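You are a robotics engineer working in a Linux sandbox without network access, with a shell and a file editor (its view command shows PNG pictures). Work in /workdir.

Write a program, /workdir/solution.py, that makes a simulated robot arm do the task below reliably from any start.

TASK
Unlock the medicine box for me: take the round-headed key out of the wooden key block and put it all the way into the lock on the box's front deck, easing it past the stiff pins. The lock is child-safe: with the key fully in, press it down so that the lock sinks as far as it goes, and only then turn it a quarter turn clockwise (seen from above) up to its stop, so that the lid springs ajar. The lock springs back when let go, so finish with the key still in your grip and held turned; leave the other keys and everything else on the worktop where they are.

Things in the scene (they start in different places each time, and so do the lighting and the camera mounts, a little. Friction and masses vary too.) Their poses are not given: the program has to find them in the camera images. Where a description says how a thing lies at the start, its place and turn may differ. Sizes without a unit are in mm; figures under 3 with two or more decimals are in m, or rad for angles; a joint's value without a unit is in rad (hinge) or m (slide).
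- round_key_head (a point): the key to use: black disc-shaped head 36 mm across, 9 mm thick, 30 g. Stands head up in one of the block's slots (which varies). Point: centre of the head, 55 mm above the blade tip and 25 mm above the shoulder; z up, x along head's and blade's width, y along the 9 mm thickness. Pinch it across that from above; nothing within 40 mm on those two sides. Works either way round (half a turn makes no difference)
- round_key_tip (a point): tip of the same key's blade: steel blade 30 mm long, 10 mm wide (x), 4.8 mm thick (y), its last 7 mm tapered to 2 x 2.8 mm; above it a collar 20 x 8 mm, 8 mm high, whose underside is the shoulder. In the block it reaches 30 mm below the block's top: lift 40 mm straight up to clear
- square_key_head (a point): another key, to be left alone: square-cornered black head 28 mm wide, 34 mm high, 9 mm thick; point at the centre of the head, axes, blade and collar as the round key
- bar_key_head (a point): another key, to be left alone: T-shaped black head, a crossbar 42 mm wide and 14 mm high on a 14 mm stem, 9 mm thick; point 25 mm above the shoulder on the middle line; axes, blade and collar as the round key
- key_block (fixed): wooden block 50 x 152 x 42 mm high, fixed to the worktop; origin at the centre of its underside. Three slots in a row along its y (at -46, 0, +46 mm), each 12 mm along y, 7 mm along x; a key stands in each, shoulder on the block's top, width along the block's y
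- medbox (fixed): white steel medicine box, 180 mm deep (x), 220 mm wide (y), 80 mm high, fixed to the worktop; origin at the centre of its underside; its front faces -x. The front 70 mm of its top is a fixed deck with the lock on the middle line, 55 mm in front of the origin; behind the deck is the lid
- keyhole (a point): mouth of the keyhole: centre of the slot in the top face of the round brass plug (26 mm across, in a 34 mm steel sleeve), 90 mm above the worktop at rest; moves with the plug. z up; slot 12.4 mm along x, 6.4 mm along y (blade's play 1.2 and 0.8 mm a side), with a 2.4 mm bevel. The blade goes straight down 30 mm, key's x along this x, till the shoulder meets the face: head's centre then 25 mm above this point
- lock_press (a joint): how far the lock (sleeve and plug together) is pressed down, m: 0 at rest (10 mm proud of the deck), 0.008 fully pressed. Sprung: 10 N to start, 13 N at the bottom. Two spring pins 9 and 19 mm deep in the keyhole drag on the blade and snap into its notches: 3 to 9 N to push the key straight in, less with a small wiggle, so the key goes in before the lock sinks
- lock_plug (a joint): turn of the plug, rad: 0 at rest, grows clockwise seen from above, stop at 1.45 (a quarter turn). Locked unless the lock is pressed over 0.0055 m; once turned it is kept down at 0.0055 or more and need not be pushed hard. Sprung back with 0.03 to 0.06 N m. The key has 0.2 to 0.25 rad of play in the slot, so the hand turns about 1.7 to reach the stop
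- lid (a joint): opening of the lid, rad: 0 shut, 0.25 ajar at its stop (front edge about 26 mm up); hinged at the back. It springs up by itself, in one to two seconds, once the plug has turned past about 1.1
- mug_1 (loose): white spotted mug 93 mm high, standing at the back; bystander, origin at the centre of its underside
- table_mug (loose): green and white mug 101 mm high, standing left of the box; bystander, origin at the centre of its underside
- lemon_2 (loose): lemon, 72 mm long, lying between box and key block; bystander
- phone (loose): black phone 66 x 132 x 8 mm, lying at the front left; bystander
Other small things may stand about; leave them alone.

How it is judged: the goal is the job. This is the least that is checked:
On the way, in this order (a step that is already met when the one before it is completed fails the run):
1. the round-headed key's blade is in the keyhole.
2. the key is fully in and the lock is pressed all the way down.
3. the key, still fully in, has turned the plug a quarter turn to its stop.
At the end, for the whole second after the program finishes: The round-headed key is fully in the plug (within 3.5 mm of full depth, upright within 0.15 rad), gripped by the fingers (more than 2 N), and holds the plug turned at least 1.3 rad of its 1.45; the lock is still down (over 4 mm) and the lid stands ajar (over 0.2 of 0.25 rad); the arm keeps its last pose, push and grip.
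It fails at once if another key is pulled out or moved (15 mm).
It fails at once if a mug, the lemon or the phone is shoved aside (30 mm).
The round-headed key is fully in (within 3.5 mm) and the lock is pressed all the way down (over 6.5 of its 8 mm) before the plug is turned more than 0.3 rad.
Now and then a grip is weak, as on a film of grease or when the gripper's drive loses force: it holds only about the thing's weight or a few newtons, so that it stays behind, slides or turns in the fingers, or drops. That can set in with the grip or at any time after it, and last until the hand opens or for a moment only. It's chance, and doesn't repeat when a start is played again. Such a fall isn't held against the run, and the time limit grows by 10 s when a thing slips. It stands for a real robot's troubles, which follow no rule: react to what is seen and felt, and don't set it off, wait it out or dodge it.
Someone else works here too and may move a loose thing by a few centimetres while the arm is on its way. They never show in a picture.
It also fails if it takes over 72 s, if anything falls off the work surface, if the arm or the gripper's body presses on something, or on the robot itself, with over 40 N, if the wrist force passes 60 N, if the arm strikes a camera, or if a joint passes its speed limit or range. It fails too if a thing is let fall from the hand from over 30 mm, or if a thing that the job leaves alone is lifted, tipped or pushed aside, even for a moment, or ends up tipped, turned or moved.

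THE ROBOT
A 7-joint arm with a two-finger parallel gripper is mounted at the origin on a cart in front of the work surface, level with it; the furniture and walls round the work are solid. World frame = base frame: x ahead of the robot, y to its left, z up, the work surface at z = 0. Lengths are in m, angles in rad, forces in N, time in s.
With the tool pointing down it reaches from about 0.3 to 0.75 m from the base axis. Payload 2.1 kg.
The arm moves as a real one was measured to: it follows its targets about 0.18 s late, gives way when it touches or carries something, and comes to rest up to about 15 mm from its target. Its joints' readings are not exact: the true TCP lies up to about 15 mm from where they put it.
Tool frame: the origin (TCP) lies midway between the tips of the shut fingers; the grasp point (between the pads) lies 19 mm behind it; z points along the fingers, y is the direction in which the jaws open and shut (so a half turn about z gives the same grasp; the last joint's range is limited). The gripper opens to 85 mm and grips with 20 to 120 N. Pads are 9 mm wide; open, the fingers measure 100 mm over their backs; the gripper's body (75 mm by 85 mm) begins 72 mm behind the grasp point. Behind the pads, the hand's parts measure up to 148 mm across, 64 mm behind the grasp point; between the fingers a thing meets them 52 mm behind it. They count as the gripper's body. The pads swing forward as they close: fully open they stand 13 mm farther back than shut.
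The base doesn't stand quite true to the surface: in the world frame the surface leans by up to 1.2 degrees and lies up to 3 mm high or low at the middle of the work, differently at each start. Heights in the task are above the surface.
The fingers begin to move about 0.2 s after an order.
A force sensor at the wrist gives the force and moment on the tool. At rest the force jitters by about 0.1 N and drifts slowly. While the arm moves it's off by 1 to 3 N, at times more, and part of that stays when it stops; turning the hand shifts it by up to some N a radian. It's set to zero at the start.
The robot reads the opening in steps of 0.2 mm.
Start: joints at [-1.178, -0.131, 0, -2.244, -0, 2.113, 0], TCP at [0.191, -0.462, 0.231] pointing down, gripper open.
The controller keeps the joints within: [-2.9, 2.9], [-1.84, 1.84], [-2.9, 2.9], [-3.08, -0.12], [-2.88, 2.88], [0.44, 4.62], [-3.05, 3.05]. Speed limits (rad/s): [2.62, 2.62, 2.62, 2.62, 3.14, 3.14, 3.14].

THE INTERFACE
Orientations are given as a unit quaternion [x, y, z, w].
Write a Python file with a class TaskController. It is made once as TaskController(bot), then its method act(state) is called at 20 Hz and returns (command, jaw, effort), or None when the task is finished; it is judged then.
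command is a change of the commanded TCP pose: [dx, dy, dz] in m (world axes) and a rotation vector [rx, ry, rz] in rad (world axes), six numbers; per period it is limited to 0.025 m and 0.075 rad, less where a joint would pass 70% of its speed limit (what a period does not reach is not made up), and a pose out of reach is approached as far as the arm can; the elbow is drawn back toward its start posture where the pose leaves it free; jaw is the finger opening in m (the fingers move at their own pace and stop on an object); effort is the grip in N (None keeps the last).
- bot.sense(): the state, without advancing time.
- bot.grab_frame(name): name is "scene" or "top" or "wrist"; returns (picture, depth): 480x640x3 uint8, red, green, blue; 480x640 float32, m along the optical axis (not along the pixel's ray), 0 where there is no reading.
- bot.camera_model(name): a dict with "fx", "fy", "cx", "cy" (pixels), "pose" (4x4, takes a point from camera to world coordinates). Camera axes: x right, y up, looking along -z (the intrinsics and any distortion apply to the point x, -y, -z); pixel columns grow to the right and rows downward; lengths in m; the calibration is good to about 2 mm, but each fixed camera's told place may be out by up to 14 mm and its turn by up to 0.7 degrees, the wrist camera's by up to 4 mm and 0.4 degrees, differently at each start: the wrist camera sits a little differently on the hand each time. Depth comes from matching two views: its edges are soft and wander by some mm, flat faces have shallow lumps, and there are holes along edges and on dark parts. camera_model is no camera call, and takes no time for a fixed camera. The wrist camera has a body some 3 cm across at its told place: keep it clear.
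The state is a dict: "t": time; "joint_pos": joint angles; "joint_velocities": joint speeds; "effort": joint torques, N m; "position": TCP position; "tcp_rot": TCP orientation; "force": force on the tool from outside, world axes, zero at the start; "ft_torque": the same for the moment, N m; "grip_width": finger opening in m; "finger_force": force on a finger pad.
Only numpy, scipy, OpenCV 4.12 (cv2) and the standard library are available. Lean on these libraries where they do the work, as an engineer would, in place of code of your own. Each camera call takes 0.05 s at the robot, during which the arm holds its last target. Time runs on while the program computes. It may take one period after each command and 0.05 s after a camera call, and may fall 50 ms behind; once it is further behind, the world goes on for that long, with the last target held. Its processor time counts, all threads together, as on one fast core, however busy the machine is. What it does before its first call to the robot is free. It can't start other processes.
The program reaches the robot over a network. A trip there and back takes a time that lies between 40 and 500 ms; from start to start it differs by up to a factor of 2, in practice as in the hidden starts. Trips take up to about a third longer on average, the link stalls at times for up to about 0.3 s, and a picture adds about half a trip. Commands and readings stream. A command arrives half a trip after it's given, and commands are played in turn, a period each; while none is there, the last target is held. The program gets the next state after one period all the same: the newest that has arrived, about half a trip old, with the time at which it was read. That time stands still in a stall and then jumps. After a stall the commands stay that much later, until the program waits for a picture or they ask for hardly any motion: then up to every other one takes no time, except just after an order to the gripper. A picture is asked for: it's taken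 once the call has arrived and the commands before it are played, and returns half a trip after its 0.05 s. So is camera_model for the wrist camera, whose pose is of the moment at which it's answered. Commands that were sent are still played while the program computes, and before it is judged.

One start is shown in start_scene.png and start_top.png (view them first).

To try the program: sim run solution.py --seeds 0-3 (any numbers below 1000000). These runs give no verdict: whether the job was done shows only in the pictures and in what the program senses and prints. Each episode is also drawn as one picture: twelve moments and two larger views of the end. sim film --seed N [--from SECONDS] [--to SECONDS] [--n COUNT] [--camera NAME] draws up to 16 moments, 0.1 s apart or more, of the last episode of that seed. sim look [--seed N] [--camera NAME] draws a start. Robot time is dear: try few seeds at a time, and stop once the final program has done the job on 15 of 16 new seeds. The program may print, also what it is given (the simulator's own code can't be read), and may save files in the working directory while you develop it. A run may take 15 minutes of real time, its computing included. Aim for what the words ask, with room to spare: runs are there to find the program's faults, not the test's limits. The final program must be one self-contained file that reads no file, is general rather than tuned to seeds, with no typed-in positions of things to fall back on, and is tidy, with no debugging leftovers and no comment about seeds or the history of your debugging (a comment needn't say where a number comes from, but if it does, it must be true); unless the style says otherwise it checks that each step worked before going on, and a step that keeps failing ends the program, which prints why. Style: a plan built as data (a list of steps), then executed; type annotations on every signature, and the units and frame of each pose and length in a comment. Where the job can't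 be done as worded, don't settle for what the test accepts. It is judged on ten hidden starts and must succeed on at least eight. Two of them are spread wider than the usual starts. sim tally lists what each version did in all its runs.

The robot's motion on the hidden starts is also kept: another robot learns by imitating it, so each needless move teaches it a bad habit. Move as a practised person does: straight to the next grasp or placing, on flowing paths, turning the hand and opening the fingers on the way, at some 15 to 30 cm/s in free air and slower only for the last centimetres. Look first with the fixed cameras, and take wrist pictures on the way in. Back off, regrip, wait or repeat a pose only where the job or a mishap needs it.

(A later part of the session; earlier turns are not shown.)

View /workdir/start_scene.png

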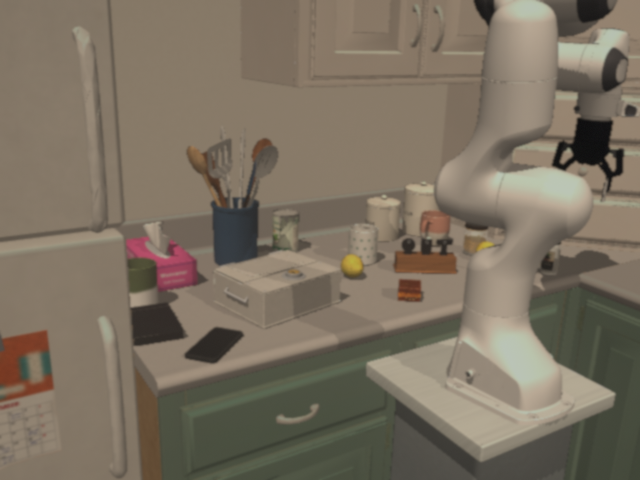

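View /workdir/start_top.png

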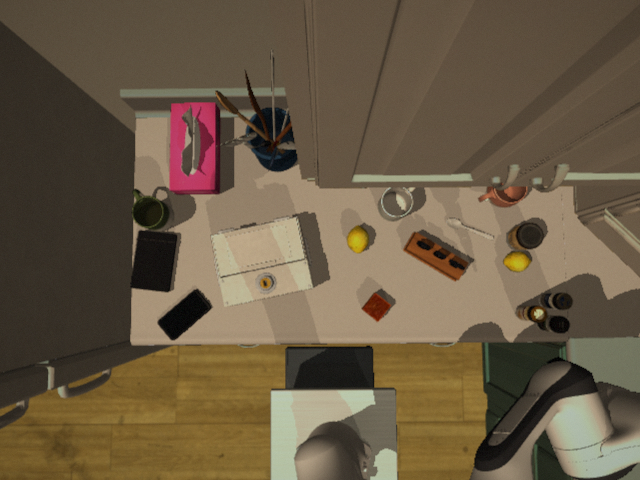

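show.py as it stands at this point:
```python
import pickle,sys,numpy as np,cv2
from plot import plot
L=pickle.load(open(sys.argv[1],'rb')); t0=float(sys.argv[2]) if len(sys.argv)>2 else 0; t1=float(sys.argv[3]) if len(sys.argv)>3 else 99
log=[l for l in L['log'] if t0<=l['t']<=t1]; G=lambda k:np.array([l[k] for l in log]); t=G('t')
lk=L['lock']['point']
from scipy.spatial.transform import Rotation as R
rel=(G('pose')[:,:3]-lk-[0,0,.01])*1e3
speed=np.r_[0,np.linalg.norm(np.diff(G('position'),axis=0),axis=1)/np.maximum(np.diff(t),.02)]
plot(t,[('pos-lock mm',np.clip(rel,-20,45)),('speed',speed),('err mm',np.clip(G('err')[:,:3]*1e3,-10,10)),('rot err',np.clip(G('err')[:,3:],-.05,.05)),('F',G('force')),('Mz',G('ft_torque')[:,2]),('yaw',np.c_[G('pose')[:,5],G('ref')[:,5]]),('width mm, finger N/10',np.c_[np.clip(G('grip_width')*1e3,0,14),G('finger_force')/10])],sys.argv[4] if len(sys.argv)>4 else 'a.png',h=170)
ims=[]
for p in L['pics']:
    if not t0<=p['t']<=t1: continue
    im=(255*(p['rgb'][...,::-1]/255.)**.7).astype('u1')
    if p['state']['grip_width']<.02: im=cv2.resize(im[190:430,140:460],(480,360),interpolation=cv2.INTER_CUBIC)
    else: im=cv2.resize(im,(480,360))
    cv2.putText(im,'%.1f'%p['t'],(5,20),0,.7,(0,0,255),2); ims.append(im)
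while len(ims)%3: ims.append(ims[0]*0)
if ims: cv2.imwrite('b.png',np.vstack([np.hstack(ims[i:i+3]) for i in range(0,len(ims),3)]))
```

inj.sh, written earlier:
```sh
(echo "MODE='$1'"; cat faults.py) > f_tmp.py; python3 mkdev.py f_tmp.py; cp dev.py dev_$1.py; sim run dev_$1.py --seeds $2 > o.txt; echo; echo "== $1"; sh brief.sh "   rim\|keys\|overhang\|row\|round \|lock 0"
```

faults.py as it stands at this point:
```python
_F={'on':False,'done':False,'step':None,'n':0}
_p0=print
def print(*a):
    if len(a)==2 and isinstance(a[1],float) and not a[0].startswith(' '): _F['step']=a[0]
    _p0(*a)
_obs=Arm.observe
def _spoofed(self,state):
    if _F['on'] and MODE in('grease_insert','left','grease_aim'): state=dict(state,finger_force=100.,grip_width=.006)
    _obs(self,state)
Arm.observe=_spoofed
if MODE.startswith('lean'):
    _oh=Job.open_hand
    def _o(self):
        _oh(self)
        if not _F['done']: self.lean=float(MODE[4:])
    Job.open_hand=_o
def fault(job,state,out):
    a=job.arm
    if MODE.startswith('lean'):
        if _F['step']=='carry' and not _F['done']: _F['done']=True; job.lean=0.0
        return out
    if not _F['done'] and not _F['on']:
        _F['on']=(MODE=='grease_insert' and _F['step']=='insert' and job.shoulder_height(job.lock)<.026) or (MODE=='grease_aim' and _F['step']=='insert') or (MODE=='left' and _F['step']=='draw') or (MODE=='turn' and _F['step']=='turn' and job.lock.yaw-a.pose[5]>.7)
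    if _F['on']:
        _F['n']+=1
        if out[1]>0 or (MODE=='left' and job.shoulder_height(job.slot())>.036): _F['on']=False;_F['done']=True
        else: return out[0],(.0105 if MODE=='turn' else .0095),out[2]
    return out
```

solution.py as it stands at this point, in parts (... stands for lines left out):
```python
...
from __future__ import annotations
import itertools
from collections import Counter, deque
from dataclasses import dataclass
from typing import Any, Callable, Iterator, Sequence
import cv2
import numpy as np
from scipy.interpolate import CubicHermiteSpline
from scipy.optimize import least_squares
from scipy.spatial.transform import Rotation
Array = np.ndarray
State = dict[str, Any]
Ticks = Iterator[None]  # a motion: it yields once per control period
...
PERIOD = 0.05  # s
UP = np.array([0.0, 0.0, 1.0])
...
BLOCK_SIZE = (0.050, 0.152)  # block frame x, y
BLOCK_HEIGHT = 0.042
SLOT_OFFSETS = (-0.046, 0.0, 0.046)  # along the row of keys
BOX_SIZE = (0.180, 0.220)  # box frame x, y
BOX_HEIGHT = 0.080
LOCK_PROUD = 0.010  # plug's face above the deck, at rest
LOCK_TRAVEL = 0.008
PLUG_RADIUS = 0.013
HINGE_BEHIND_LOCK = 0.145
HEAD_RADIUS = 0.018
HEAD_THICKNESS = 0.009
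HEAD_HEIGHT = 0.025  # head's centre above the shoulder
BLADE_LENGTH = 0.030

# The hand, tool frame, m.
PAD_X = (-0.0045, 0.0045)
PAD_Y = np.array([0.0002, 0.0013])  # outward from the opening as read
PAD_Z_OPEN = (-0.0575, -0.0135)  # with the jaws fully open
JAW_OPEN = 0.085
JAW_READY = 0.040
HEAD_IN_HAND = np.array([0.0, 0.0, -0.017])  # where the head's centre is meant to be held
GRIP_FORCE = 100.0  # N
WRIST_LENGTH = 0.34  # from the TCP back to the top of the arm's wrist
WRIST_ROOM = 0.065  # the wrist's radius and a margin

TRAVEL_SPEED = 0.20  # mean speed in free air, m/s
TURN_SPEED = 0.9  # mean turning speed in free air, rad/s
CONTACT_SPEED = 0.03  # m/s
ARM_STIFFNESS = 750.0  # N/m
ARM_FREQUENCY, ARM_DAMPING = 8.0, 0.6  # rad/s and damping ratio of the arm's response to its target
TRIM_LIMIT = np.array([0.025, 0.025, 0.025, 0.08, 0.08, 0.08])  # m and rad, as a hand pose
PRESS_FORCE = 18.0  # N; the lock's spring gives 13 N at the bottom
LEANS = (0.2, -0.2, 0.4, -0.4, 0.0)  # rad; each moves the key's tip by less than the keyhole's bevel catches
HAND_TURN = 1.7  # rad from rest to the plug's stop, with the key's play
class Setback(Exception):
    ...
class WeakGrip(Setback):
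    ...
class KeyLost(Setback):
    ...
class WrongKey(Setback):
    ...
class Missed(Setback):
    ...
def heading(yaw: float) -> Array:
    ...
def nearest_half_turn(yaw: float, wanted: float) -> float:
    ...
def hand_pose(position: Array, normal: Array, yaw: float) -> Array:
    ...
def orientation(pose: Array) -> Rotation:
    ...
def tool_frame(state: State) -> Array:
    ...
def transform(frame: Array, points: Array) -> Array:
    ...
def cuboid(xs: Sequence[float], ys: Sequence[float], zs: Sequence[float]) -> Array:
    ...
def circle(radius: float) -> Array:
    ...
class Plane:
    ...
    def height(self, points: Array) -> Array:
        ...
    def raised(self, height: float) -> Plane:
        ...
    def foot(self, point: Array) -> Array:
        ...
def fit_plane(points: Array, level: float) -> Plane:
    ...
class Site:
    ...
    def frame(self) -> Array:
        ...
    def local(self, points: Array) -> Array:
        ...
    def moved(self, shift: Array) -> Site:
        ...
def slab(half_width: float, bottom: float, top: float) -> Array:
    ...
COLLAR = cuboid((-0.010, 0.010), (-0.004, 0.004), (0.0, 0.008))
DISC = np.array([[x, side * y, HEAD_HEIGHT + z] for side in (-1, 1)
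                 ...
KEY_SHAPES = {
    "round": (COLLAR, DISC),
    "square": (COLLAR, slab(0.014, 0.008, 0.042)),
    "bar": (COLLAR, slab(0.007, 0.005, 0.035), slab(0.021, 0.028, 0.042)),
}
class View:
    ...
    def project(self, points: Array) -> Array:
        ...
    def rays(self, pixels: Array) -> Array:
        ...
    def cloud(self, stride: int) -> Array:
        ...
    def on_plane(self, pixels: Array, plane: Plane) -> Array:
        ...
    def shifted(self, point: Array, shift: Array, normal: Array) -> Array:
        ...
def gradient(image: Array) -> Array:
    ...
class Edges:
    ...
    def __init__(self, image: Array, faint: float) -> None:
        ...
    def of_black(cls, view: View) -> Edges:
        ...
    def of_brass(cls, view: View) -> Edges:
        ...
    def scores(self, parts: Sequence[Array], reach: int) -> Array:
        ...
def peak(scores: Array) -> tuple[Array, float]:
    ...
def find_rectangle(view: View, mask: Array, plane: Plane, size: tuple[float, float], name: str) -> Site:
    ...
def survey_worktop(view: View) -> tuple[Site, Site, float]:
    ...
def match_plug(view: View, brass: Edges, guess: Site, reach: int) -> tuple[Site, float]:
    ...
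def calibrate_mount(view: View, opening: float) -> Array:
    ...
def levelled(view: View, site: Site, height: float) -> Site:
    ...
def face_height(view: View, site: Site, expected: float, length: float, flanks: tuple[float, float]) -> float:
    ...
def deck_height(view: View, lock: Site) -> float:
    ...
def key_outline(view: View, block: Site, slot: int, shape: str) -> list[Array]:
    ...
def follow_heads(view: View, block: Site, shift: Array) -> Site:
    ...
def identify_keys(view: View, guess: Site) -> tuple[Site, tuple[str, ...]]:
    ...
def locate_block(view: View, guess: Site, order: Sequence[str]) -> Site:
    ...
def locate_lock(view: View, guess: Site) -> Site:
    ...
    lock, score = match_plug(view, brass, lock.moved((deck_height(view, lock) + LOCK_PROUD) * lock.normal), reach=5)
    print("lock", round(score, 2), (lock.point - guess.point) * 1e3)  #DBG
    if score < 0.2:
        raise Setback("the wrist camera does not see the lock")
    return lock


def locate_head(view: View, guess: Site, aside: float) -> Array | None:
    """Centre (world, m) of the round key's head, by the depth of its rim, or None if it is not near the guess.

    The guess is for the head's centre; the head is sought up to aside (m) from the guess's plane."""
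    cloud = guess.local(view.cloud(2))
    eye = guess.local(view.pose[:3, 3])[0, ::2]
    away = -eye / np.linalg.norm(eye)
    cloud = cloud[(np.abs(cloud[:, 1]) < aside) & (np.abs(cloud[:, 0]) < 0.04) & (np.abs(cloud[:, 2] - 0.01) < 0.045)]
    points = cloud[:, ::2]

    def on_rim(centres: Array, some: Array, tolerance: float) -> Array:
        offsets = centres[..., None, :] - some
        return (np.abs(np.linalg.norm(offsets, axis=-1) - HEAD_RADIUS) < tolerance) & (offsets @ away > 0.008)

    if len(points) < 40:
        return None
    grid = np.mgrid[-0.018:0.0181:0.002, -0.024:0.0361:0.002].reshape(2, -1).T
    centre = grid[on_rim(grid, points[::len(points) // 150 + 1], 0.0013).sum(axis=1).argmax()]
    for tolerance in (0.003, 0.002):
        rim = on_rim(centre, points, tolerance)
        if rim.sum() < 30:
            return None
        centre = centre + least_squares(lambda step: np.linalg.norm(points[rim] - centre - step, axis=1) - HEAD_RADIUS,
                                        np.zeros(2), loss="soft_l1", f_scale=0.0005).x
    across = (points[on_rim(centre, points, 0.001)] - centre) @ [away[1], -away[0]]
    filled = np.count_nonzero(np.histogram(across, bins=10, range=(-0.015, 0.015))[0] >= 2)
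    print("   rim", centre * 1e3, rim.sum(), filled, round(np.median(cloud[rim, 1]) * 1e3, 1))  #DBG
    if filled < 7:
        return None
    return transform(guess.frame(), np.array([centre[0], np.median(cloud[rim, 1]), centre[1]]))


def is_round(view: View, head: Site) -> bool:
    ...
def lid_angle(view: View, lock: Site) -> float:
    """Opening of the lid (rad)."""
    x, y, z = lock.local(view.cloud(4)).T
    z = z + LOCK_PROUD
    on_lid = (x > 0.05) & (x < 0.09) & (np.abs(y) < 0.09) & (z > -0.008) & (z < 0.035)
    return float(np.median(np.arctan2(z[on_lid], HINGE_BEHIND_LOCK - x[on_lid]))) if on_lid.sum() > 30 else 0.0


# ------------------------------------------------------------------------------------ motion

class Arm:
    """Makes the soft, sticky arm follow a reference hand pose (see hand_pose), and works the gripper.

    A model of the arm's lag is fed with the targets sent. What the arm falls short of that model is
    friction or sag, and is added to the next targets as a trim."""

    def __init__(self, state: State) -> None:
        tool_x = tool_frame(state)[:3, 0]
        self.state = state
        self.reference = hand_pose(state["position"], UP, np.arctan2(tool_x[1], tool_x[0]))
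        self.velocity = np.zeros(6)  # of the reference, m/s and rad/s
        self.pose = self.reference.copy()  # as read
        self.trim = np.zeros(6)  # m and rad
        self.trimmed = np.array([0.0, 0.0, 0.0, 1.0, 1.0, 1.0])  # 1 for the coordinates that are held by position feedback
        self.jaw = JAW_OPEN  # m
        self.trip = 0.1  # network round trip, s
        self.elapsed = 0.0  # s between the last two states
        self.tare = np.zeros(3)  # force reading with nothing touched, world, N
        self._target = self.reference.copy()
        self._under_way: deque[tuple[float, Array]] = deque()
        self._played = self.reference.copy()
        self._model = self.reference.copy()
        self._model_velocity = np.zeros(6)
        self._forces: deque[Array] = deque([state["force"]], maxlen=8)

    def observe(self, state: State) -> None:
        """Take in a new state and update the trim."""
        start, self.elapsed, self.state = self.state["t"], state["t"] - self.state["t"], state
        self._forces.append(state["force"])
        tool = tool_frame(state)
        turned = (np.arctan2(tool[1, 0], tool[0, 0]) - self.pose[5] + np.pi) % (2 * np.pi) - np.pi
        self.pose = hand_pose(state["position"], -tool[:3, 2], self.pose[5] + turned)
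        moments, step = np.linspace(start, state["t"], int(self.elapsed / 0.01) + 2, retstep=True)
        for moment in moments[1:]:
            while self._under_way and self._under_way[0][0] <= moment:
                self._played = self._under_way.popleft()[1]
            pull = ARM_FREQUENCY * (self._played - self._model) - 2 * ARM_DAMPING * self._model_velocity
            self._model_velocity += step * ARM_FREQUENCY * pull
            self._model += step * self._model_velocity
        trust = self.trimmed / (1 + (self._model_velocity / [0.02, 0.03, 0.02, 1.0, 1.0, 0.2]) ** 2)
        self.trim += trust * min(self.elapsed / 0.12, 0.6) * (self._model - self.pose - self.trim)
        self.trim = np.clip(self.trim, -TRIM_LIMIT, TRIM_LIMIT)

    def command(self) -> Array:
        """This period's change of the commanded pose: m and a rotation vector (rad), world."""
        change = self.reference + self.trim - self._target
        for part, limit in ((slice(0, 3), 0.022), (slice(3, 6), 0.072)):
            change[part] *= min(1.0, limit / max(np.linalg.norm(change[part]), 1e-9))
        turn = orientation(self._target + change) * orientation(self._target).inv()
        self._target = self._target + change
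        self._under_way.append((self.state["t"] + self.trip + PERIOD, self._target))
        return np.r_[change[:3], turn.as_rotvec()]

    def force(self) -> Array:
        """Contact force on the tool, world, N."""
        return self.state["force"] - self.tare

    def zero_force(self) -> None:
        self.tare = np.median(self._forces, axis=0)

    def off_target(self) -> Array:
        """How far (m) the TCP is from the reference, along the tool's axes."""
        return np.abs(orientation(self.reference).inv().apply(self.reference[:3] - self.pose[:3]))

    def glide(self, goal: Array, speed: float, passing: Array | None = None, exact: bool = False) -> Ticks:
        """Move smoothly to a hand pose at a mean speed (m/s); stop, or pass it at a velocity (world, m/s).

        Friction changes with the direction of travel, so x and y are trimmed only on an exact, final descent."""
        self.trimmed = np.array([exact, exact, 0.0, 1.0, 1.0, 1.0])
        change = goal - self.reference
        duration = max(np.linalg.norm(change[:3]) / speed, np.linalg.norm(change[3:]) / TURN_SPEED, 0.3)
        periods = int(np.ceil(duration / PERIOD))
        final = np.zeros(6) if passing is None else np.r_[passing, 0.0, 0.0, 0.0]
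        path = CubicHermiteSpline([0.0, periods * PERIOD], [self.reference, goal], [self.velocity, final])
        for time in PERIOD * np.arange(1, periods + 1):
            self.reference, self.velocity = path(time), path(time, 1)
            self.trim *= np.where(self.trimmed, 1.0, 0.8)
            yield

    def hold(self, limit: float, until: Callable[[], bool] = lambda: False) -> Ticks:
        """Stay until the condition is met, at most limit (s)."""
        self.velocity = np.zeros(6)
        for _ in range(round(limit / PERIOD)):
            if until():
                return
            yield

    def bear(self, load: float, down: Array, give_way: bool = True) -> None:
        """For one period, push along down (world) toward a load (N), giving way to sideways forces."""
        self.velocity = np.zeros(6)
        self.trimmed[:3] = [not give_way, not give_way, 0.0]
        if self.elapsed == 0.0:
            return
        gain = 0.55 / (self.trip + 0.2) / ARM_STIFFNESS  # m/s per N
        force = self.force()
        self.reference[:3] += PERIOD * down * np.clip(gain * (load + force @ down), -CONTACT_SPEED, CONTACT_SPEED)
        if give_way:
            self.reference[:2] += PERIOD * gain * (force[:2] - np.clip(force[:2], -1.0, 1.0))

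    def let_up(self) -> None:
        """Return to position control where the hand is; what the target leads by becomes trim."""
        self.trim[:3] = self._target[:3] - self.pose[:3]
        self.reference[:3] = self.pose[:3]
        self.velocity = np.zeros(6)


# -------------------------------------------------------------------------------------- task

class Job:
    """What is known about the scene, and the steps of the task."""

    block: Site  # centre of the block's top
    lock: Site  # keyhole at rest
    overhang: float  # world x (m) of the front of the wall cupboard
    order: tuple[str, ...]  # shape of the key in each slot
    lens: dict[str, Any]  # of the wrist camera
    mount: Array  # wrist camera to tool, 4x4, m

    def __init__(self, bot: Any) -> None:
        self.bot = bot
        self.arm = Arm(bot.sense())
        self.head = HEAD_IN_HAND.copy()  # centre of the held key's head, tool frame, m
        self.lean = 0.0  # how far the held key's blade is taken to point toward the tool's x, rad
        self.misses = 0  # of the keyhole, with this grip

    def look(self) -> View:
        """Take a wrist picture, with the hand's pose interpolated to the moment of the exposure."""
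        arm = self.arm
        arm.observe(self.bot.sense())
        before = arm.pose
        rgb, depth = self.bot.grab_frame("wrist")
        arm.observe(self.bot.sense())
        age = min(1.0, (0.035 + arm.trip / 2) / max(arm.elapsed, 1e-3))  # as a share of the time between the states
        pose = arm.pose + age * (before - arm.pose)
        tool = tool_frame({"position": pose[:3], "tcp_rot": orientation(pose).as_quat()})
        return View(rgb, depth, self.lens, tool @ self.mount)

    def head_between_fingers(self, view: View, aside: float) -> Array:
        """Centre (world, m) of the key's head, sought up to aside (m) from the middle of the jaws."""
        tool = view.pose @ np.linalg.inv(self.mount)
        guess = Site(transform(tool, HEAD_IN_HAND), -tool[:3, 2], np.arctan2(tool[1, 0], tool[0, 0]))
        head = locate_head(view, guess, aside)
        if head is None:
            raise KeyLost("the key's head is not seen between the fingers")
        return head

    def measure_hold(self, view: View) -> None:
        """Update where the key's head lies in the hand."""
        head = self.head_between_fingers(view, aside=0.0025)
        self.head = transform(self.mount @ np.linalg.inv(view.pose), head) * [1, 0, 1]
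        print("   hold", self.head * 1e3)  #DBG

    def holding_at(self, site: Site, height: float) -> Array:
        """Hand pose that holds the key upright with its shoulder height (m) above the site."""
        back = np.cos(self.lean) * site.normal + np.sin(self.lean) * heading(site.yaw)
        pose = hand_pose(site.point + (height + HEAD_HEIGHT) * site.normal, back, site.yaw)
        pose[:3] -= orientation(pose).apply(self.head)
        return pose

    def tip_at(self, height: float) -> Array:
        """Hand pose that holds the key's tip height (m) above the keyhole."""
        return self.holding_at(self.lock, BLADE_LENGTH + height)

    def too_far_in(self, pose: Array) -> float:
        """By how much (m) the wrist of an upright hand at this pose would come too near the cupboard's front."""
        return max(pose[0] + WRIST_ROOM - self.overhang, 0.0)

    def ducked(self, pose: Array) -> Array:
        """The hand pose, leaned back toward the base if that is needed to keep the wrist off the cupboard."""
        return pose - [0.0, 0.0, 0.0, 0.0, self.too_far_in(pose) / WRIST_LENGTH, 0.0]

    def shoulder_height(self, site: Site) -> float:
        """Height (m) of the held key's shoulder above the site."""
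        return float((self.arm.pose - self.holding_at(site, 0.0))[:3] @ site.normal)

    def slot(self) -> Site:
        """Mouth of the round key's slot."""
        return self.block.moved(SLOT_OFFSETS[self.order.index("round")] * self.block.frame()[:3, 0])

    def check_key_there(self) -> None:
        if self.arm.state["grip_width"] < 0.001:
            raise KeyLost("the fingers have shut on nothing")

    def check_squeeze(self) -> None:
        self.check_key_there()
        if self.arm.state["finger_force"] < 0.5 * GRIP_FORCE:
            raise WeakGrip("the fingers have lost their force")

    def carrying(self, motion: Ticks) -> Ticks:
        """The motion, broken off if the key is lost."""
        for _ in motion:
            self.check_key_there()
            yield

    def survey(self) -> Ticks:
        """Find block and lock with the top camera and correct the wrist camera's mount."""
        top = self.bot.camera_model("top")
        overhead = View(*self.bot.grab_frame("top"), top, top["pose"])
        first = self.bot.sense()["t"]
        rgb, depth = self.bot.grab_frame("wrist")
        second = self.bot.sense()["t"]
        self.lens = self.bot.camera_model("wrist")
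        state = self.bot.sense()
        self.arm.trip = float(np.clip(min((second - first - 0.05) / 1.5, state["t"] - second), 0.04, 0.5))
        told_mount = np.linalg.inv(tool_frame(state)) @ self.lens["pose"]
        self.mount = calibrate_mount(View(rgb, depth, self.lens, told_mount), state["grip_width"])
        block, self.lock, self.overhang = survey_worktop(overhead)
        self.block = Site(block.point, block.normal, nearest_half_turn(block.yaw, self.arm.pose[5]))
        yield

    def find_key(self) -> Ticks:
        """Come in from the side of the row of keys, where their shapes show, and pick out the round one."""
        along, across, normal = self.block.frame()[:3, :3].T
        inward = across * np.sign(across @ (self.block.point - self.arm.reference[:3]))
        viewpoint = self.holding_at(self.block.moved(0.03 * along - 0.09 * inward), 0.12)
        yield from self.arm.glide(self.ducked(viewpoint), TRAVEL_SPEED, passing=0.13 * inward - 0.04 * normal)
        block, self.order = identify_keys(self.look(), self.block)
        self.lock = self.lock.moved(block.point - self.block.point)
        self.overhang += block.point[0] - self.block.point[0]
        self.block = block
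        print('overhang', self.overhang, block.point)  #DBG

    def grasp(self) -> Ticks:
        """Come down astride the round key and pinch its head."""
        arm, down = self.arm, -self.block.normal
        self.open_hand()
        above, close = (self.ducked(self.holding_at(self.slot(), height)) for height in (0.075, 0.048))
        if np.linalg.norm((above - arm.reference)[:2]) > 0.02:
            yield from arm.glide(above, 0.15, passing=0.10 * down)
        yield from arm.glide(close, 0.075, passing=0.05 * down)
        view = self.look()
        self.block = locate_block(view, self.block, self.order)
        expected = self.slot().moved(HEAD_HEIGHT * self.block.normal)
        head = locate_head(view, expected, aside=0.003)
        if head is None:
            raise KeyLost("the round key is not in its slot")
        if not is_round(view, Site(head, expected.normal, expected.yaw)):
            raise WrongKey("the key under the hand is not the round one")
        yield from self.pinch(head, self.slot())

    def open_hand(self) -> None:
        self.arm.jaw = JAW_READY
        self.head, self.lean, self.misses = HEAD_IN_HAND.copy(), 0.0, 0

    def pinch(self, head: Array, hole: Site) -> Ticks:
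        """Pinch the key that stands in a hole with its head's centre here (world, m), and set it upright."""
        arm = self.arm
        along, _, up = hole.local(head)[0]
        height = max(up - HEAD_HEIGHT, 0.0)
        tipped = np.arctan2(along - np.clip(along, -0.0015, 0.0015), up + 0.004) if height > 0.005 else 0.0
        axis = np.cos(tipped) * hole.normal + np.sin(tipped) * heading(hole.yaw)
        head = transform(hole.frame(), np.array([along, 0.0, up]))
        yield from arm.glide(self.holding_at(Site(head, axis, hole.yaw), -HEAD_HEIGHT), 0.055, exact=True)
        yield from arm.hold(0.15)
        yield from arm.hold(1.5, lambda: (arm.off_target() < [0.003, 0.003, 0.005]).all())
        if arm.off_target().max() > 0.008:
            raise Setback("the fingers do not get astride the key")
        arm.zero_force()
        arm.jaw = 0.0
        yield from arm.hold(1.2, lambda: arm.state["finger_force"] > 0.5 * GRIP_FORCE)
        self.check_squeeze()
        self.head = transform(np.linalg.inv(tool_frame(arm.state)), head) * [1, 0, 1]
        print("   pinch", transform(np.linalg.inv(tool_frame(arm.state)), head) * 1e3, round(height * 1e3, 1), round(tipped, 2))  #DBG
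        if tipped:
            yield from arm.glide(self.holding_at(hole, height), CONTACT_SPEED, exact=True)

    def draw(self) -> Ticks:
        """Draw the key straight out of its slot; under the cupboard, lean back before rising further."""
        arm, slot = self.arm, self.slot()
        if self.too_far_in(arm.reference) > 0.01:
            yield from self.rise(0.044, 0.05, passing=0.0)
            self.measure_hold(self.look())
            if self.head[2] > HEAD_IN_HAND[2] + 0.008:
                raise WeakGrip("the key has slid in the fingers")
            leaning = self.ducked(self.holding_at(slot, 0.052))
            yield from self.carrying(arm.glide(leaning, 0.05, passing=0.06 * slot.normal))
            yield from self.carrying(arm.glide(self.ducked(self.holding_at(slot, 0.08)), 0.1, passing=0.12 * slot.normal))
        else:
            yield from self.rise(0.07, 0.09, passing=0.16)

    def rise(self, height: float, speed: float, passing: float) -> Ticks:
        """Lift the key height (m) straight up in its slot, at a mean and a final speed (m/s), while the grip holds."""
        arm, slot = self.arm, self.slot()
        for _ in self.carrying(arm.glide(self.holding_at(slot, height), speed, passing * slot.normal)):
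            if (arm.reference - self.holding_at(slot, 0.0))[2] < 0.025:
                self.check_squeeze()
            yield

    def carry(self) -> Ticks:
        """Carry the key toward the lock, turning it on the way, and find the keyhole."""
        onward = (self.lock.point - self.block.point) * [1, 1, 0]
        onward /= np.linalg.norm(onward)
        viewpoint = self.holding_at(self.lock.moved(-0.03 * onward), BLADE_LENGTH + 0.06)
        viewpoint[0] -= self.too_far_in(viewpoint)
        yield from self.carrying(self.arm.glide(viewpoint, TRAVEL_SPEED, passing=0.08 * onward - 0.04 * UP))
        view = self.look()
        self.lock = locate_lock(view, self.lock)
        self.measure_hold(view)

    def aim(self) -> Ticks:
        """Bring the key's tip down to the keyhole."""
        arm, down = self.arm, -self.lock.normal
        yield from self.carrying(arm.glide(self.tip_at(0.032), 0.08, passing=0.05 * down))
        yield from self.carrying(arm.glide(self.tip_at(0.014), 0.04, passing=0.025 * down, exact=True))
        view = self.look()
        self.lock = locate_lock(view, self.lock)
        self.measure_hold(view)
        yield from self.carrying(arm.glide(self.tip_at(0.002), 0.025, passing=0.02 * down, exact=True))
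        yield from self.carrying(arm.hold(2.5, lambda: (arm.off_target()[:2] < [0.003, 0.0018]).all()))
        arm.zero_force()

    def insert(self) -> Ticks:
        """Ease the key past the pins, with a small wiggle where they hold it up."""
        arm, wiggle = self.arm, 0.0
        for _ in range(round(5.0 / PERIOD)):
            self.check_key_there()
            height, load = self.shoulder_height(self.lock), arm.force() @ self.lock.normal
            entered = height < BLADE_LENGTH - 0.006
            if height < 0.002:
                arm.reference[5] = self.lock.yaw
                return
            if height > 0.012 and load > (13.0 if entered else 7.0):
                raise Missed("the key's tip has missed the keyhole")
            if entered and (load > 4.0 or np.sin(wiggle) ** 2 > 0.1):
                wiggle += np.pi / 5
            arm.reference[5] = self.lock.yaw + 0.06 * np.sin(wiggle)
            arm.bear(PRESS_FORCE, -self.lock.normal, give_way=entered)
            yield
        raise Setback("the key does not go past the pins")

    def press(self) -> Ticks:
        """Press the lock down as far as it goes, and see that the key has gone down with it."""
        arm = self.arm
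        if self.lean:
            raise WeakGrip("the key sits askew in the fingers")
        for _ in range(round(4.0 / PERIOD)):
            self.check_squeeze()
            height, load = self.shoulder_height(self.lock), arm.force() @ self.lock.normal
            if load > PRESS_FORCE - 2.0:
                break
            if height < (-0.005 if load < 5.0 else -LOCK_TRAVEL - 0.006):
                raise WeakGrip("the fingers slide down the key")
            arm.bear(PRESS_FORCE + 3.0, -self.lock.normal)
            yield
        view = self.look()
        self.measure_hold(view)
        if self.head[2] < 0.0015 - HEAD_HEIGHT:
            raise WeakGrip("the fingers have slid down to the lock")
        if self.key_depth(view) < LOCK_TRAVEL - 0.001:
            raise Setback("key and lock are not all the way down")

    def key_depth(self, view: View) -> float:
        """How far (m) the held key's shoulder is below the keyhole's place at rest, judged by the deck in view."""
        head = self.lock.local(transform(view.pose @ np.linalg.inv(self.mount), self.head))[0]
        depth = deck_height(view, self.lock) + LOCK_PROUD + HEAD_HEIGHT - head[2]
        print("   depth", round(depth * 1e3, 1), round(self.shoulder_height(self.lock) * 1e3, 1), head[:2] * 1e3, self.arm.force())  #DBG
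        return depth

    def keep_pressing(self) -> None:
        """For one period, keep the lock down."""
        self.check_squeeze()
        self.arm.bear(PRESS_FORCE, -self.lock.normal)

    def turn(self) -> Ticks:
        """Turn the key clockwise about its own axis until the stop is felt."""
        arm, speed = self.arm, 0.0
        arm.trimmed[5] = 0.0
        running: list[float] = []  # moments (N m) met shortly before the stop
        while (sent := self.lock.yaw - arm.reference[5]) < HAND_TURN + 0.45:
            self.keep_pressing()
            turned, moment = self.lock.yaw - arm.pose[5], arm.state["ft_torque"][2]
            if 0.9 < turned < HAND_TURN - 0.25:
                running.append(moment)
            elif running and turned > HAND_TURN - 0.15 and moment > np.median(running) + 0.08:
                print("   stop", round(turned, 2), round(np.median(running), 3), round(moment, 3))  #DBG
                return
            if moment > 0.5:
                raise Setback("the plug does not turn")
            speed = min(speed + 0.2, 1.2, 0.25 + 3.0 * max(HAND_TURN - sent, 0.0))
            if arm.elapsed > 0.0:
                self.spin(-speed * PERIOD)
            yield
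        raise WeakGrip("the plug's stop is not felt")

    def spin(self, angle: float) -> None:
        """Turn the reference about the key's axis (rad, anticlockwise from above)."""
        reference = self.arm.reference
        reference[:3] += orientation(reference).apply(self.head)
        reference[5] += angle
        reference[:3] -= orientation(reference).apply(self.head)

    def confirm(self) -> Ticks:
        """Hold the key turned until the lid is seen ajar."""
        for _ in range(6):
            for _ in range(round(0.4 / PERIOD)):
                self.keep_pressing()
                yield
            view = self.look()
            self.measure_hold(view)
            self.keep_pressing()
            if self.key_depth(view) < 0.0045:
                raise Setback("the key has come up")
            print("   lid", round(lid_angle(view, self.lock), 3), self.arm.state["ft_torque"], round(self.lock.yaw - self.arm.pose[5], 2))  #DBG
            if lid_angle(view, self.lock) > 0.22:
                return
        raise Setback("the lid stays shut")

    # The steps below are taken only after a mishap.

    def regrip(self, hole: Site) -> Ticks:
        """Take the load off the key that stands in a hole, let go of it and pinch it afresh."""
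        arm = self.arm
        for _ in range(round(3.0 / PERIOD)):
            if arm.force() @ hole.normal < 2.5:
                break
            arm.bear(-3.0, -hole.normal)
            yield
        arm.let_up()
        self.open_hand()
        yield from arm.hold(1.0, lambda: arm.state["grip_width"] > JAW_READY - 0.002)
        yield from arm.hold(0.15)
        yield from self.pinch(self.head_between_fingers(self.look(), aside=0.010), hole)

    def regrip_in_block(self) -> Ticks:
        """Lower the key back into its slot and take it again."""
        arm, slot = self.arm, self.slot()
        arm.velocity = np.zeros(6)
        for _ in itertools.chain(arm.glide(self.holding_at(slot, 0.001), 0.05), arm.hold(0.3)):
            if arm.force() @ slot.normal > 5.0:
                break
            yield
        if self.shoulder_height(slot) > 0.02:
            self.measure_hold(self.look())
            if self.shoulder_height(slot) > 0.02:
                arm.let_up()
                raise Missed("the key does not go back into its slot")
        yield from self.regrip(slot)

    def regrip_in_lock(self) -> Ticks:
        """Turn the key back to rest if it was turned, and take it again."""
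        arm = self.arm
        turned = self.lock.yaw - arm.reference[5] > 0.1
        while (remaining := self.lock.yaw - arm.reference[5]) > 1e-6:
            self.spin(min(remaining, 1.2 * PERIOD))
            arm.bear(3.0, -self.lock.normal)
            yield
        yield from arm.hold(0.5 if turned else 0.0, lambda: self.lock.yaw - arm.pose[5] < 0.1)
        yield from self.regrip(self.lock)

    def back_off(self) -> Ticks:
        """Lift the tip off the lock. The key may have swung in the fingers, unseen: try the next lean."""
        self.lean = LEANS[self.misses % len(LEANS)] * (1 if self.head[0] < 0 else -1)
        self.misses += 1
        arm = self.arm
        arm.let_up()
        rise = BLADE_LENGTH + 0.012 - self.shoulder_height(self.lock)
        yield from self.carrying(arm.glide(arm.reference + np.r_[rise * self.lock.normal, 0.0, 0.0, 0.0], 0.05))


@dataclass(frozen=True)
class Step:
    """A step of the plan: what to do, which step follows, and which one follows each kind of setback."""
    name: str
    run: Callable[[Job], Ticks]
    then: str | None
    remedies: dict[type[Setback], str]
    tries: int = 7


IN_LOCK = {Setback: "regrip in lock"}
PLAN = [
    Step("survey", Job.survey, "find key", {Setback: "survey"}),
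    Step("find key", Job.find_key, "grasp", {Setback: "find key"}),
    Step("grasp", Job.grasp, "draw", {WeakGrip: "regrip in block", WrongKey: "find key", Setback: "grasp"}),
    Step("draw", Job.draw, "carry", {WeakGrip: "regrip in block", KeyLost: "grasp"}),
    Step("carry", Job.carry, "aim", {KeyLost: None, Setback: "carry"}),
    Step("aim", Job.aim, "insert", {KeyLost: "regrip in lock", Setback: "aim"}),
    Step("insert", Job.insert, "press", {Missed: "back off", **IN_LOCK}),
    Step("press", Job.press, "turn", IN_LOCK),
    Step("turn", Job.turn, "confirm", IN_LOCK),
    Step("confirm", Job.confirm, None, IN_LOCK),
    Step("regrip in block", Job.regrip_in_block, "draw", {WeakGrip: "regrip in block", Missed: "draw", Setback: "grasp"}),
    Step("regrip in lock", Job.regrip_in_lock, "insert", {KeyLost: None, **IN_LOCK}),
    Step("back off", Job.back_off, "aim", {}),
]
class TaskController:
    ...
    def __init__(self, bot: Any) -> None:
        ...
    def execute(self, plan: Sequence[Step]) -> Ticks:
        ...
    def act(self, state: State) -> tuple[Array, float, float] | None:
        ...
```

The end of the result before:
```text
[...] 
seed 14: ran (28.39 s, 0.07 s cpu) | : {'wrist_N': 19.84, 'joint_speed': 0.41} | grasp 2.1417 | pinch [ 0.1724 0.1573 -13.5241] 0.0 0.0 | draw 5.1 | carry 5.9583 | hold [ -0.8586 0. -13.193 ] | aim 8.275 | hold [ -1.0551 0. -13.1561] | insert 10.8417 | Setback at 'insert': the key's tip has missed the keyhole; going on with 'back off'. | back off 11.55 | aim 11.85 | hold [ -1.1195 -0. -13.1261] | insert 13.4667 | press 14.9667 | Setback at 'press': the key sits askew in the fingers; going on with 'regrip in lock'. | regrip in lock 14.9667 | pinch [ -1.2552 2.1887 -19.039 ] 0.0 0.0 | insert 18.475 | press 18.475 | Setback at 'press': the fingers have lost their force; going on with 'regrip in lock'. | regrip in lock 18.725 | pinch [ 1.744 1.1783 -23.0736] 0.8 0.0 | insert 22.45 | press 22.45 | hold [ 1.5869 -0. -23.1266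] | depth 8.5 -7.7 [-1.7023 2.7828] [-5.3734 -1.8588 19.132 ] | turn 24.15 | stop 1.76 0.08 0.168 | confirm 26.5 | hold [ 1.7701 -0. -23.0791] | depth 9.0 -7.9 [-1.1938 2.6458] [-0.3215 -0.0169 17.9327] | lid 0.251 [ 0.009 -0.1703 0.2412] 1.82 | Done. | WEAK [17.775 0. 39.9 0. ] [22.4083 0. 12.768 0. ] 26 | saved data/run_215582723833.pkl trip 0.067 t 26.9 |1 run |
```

```bash
cd /workdir; python3 show.py data/run_215452885639.pkl 8.5 18.5; python3 - <<'E'
import pickle,numpy as np
from solution import *
np.set_printoptions(precision=2,suppress=True,linewidth=150)
L=pickle.load(open('data/run_215452885639.pkl','rb')); lock=Site(**L['lock'])
for p in L['pics'][4:7]:
    v=View(p['rgb'],p['depth'],p['lens'],p['pose']); tool=v.pose@np.linalg.inv(p['mount'])
    h=locate_head(v,Site(transform(tool,HEAD_IN_HAND),-tool[:3,2],np.arctan2(tool[1,0],tool[0,0])),.01); print(p['t'],lock.local(h)*1e3)
for l in L['log']:
    if 11<l['t']<14.5 and int(l['t']*20)%4==0: print(round(l['t'],2),(l['pose'][:3]-lock.point)*1e3,(l['ref'][:3]-lock.point)*1e3,l['pose'][3:],l['ref'][3:],l['trim']*1e3,l['force'])
E
```

View /workdir/b.png

```text
   rim [ -4.82 -26.69] 421 10 0.6
11.825 [[ -2.74   0.23 -13.27]]
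   rim [ -4.73 -23.18] 695 9 1.8
15.3833 [[-10.74   0.13 -17.94]]
   rim [ 11.58 -22.3 ] 757 9 1.7
18.8417 [[ -7.42   2.15 -17.  ]]
11.03 [ 2.12 -0.25  4.17] [ 2.12 -0.25  4.17] [ 0.01 -0.03 -0.07] [ 0.01 -0.03 -0.07] [  0.65  -1.03 -11.47 -10.4  -11.35  -6.44] [0.44 0.68 0.31]
11.22 [ 2.33 -0.13 -0.52] [ 2.12 -0.25  4.17] [ 0.01 -0.03 -0.07] [ 0.01 -0.03 -0.07] [  0.65  -1.03 -11.47 -10.37 -11.25  -6.33] [-3.88 -0.81  8.99]
11.43 [ 2.84  0.95 -0.54] [ 2.12 -0.25  4.17] [ 0.01 -0.03 -0.07] [ 0.01 -0.03 -0.07] [  0.65  -1.03 -11.47 -10.56  -9.    -6.85] [-0.01 -0.34  0.16]
11.62 [ 2.17 -0.01 -2.99] [ 2.12 -0.25  4.17] [ 0.01 -0.02 -0.07] [ 0.01 -0.03 -0.07] [  0.65  -1.03 -11.47  -9.67 -10.29  -6.44] [-0.4  -0.84 -0.08]
12.03 [ 2.37 -0.49 -3.6 ] [ 0.78  0.04 -7.21] [ 0.01 -0.03 -0.07] [ 0.01 -0.03 -0.07] [  0.41  -0.79  -3.76  -7.78 -10.81  -5.3 ] [ 0.2  -0.38  0.41]
12.22 [ 2.26 -0.19 -4.17] [ -1.03   0.43 -22.54] [ 0.01 -0.03 -0.07] [ 0.01 -0.03 -0.07] [ -0.06  -0.77  -1.54  -6.58 -10.69  -5.1 ] [ 0.3  -0.57  0.61]
12.43 [  0.55   0.22 -12.35] [ -1.95   0.63 -30.32] [ 0.01 -0.03 -0.07] [ 0.01 -0.03 -0.07] [-0.47 -0.72 -0.63 -6.48 -8.76 -5.74] [-18.03  -5.18  63.22]
12.62 [  0.94   0.43 -12.11] [ -1.95   0.63 -30.32] [ 0.01 -0.03 -0.07] [ 0.01 -0.03 -0.07] [-2.19 -0.65 -0.63 -6.69 -3.94 -5.88] [-4.63 -1.44 13.86]
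12.82 [  0.92   0.45 -12.13] [ -1.95   0.63 -30.32] [ 0.01 -0.03 -0.07] [ 0.01 -0.03 -0.07] [-3.82 -0.51 -0.63 -6.41 -0.26 -6.38] [-4.8  -1.62 14.96]
13.03 [  0.92   0.47 -12.13] [ -1.95   0.63 -30.32] [ 0.01 -0.03 -0.07] [ 0.01 -0.03 -0.07] [-5.39 -0.43 -0.63 -6.07  4.03 -6.95] [-4.36 -2.07 15.31]
13.22 [  0.88   0.47 -12.14] [ -1.95   0.63 -30.32] [ 0.01 -0.03 -0.07] [ 0.01 -0.03 -0.07] [-6.98 -0.33 -0.63 -5.47  8.27 -7.64] [-4.28 -1.85 15.17]
13.43 [  0.87   0.47 -12.14] [ -1.95   0.63 -30.32] [ 0.01 -0.03 -0.07] [ 0.01 -0.03 -0.07] [-8.54 -0.24 -0.63 -4.67 12.59 -8.46] [-3.94 -1.89 14.86]
13.62 [  0.84   0.46 -12.15] [ -1.95   0.63 -30.32] [ 0.01 -0.03 -0.07] [ 0.01 -0.03 -0.07] [-10.1   -0.14  -0.63  -3.69  16.93  -9.38] [-3.68 -1.75 14.82]
13.82 [  0.81   0.46 -12.17] [ -1.95   0.63 -30.32] [ 0.01 -0.03 -0.07] [ 0.01 -0.03 -0.07] [-11.56  -0.05  -0.63  -2.6   21.1  -10.34] [-3.1  -1.54 14.37]
14.03 [  0.78   0.46 -12.17] [ -1.95   0.63 -30.32] [ 0.01 -0.03 -0.07] [ 0.01 -0.03 -0.07] [-13.17   0.06  -0.63  -1.23  25.73 -11.49] [-2.5  -1.48 14.39]
14.22 [  0.75   0.44 -12.19] [ -2.64   0.37 -25.83] [ 0.01 -0.03 -0.07] [ 0.01 -0.03 -0.07] [-13.92   0.11  -0.63   0.22  30.09 -12.64] [-2.03 -1.2  14.14]
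14.43 [  0.69   0.42 -12.15] [ -2.9    0.22 -19.83] [ 0.01 -0.03 -0.07] [ 0.01 -0.03 -0.07] [-13.92   0.11  -0.63   1.52  34.32 -13.28] [ 0.23 -0.31  9.83]
```

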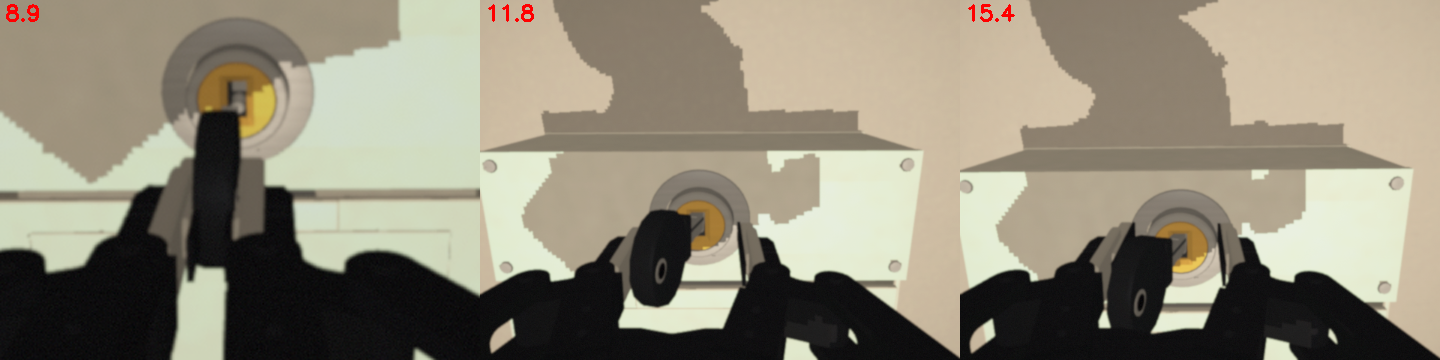

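```bash
cd /workdir; python3 - <<'E'
exec(open('ed.py').read())
rep("JAW_READY = 0.040","JAW_READY = 0.040\nJAW_LOOSE = 0.020  # lets go of the key but keeps it from toppling")
between("    def head_between_fingers","    def holding_at",'''    def measure_hold(self, view: View) -> Array:
        """Update where the key's head lies in the hand; returns its centre (world, m)."""
        self.check_key_there()
        tool = view.pose @ np.linalg.inv(self.mount)
        head = locate_head(view, Site(transform(tool, HEAD_IN_HAND), -tool[:3, 2], np.arctan2(tool[1, 0], tool[0, 0])))
        if head is None:
            raise Setback("the key's head is not seen between the fingers")
        self.head = transform(np.linalg.inv(tool), head) * [1, 0, 1]
        print("   hold", self.head * 1e3)  #DBG
        return head

''')
rep("def locate_head(view: View, guess: Site, aside: float)","def locate_head(view: View, guess: Site)")
rep("The guess is for the head's centre; the head is sought up to aside (m) from the guess's plane.","The guess is for the head's centre, and the head must lie in the guess's x-z plane.")
rep("(np.abs(cloud[:, 1]) < aside)","(np.abs(cloud[:, 1]) < 0.0027)")
rep("-0.024:0.0361:0.002","-0.032:0.0361:0.002")
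rep("np.array([centre[0], np.median(cloud[rim, 1]), centre[1]])","np.array([centre[0], 0.0, centre[1]])")
rep("locate_head(view, expected, aside=0.003)\n        if head is None:","locate_head(view, expected)\n        if head is None or head[2] < expected.point[2] - 0.006:")
rep("        self.open_hand()\n        above","        self.open_hand(JAW_READY)\n        above")
rep("yield from self.pinch(head, self.slot())","yield from self.pinch(Site(head, expected.normal, expected.yaw))")
between("    def open_hand","    def draw",'''    def open_hand(self, opening: float) -> None:
        self.arm.jaw = opening
        self.head, self.lean, self.misses = HEAD_IN_HAND.copy(), 0.0, 0

    def pinch(self, head: Site) -> Ticks:
        """Bring the open fingers astride the head with this centre and shut them on it."""
        arm = self.arm
        approach = itertools.chain(arm.glide(self.holding_at(head, -HEAD_HEIGHT), 0.055, exact=True), arm.hold(0.15),
                                   arm.hold(1.5, lambda: (arm.off_target() < [0.003, 0.003, 0.0045]).all()))
        for _ in approach:
            if arm.force()[2] > 9.0 and arm.reference[2] < arm.pose[2]:
                arm.let_up()
                raise Setback("a fingertip has landed on something")
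            yield
        arm.zero_force()
        arm.jaw = 0.0
        yield from arm.hold(1.2, lambda: arm.state["finger_force"] > 0.5 * GRIP_FORCE)
        self.check_squeeze()
        self.head = transform(np.linalg.inv(tool_frame(arm.state)), head.point) * [1, 0, 1]
        print("   pinch", transform(np.linalg.inv(tool_frame(arm.state)), head.point) * 1e3)  #DBG

''')
between("    def regrip(self","    def back_off",'''    def unload(self) -> Ticks:
        """Stop pushing on the key."""
        arm = self.arm
        for _ in range(round(3.0 / PERIOD)):
            if arm.force()[2] < 2.5:
                break
            arm.bear(-3.0, -UP)
            yield
        arm.let_up()

    def regrip(self, head: Site, opening: float) -> Ticks:
        """Let go of the key and pinch it afresh where its head's centre is."""
        arm = self.arm
        self.open_hand(opening)
        yield from arm.hold(1.0, lambda: arm.state["grip_width"] > opening - 0.002)
        yield from self.pinch(head)

    def regrip_in_block(self) -> Ticks:
        """Lower the key back into its slot and take it again."""
        arm, slot = self.arm, self.slot()
        arm.velocity = np.zeros(6)
        for _ in itertools.chain(arm.glide(self.holding_at(slot, 0.0), 0.05), arm.hold(0.3)):
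            if arm.force()[2] > 5.0:
                break
            yield
        yield from self.unload()
        if self.shoulder_height(slot) > 0.02:
            self.measure_hold(self.look())
            if self.shoulder_height(slot) > 0.02:
                raise Missed("the key does not go back into its slot")
        yield from self.regrip(slot.moved(HEAD_HEIGHT * slot.normal), JAW_LOOSE)

    def regrip_in_lock(self) -> Ticks:
        """Turn the key back to rest if it was turned, take it again and set it upright."""
        arm, lock = self.arm, self.lock
        while (remaining := lock.yaw - arm.reference[5]) > 1e-6:
            self.spin(min(remaining, 1.2 * PERIOD))
            arm.bear(3.0, -lock.normal)
            yield
        yield from arm.hold(0.6, lambda: lock.yaw - arm.pose[5] < 0.1)
        yield from self.unload()
        if arm.state["grip_width"] < KEY_GONE or arm.jaw > 0.0:
            along, up, opening = 0.0, HEAD_HEIGHT + ON_FIRST_PIN, JAW_READY
        else:
            along, _, up = lock.local(self.measure_hold(self.look()))[0]
            opening = JAW_LOOSE
        head = transform(lock.frame(), np.array([along, 0.0, HEAD_HEIGHT + np.clip(up - HEAD_HEIGHT, 0.0, ON_FIRST_PIN)]))
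        yield from self.regrip(Site(head, lock.normal, lock.yaw), opening)
        if up > HEAD_HEIGHT + 0.005:
            along, _, up = lock.local(self.measure_hold(self.look()))[0]
            print("   standing", along * 1e3, up * 1e3)  #DBG
            if abs(along) > 0.004:
                self.lean = -np.arctan2(along, up + 0.004)
                yield from arm.glide(self.holding_at(lock, up - HEAD_HEIGHT), CONTACT_SPEED, exact=True)

''')
rep("BLADE_LENGTH = 0.030\n","BLADE_LENGTH = 0.030\nON_FIRST_PIN = 0.021  # the shoulder's height above the plug when the tip rests on the first pin\n")
rep("JAW_LOOSE = 0.020","KEY_GONE = 0.001  # an opening that leaves no room for the key\nJAW_LOOSE = 0.020")
rep('["grip_width"] < 0.001','["grip_width"] < KEY_GONE')
rep("self.trim[:3] = self._target[:3] - self.pose[:3]","self.trim[:3] = (self._target - self.pose)[:3] * [1, 1, 0]")
rep("what the target leads by becomes trim","the target's sideways lead becomes trim")
rep("self.trimmed = np.array([exact, exact, 0.0, 1.0, 1.0, 1.0])","self.trimmed = np.array([exact, exact, exact and goal[2] > self.reference[2], 1.0, 1.0, 1.0])")
rep("so x and y are trimmed only on an exact, final descent.","so the position is trimmed only on an exact, final approach;\n        and its height only on the way up, as the arm comes down true by itself.")
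rep('{KeyLost: None, Setback: "carry"}','{KeyLost: "grasp", Setback: "carry"}')
rep('{WeakGrip: "regrip in block", KeyLost: "grasp"}','{KeyLost: "grasp", Setback: "regrip in block"}')
save()
s=open('faults.py').read().replace("def _o(self):\n        _oh(self)","def _o(self,o):\n        _oh(self,o)")
open('faults.py','w').write(s)
E
sh inj.sh grease_insert 17; sh inj.sh left 20; sh inj.sh grease_aim 12
```

```text

== grease_insert

seed 17: ran (23.17 s, 0.12 s cpu) | : {'wrist_N': 21.8, 'joint_speed': 0.38} | grasp 1.5667 | pinch [ -1.3527 0.9311 -14.5386] | draw 4.5667 | carry 5.4167 | hold [ -2.2569 0. -15.1318] | aim 7.75 | hold [ -2.1663 -0. -15.0557] | insert 9.7667 | press 11.1667 | Setback at 'press': the fingers slide down the key; going on with 'regrip in lock'. | regrip in lock 11.4167 | hold [ -5.8215 -0. -39.0931] | pinch [ -1.3343 -0.2936 -15.4113] | hold [ -7.4658 -0. -15.4583] | standing -9.202539184730075 40.56364287662895 | insert 13.7167 | press 14.5167 | Setback at 'press': the key sits askew in the fingers; going on with 'regrip in lock'. | regrip in lock 14.5167 | hold [ -7.3451 0. -15.4598] | pinch [ -2.599 1.3851 -16.5728] | insert 17.4667 | press 17.4667 | hold [ -5.731 -0. -16.4585] | depth 8.6 -8.6 [-1.7878 1.3445] [-5.8591 -2.2849 19.4262] | turn 18.9917 | stop 1.73 0.089 0.174 | confirm 21.2917 | hold [ -5.5361 0. -16.2913] | depth 8.5 -8.8 [-0.5051 -0.2849] [-1.5041 -0.5487 17.6167] | lid 0.231 [-0.0673 0.5002 0.2739] 1.79 | Done. | WEAK [10.6583 25.2775 8.208 0. ] [17.4167 0. 12.768 0. ] 32 | saved data/run_215716498912.pkl trip 0.056 t 21.7 |1 run |
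== left

seed 20: ran (20.74 s, 0.12 s cpu) | : {'wrist_N': 21.1, 'joint_speed': 0.37} | grasp 2.125 | pinch [ -1.2386 1.1337 -14.8666] | draw 5.2333 | carry 6.0833 | Setback at 'carry': the fingers have shut on nothing; going on with 'grasp'. | grasp 6.5917 | pinch [ 0.1684 -0.0083 -14.4181] | draw 9.35 | carry 10.2 | hold [ -0.7743 0. -10.3966] | aim 12.2167 | hold [ -0.7029 0. -10.571 ] | insert 13.9 | press 15.3583 | hold [ -0.7811 0. -10.7483] | depth 8.3 -7.8 [-2.4922 0.5604] [-4.8029 -1.7287 17.2412] | turn 16.425 | stop 1.77 0.07 0.171 | confirm 18.825 | hold [ -0.5299 -0. -10.6501] | depth 8.3 -8.1 [-2.081 -0.0749] [ 0.3318 1.3433 17.8231] | lid 0.234 [0.2084 0.1453 0.2525] 1.83 | Done. | WEAK [ 5.4833 25.3836 8.208 0. ] [10.4083 1.8081 8.892 0. ] 36 | saved data/run_215775835582.pkl trip 0.067 t 19.2 |1 run |
== grease_aim

seed 12: ran (17.24 s, 0.07 s cpu) | : {'wrist_N': 8.0, 'joint_speed': 0.29} | grasp 2.2333 | pinch [ -1.6391 2.1781 -14.6211] | draw 5.3083 | carry 6.1583 | hold [ -2.5885 -0. -13.2103] | aim 8.4833 | hold [ -2.6261 0. -13.0648] | insert 10.25 | press 11.7 | Setback at 'press': the fingers slide down the key; going on with 'regrip in lock'. | regrip in lock 11.9083 | Setback at 'regrip in lock': the key's head is not seen between the fingers; going on with 'regrip in lock'. | regrip in lock 12.075 | Setback at 'regrip in lock': the key's head is not seen between the fingers; going on with 'regrip in lock'. | regrip in lock 12.2417 | Setback at 'regrip in lock': the key's head is not seen between the fingers; going on with 'regrip in lock'. | regrip in lock 12.6667 | Setback at 'regrip in lock': the key's head is not seen between the fingers; going on with 'regrip in lock'. | regrip in lock 12.8333 | Setback at 'regrip in lock': the key's head is not seen between the fingers; going on with 'regrip in lock'. | regrip in lock 13.0 | Setback at 'regrip in lock': the key's head is not seen between the fingers; going on with 'regrip in lock'.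 | regrip in lock 13.1833 | hold [15.1434 -0. 16.9644] | Giving up at 'regrip in lock': the fingers have shut on nothing. | WEAK [10.5917 0. 9.348 0. ] [15.5583 0. 0. 0. ] 56 | saved data/run_215822874692.pkl trip 0.083 t 15.6 |1 run |
```

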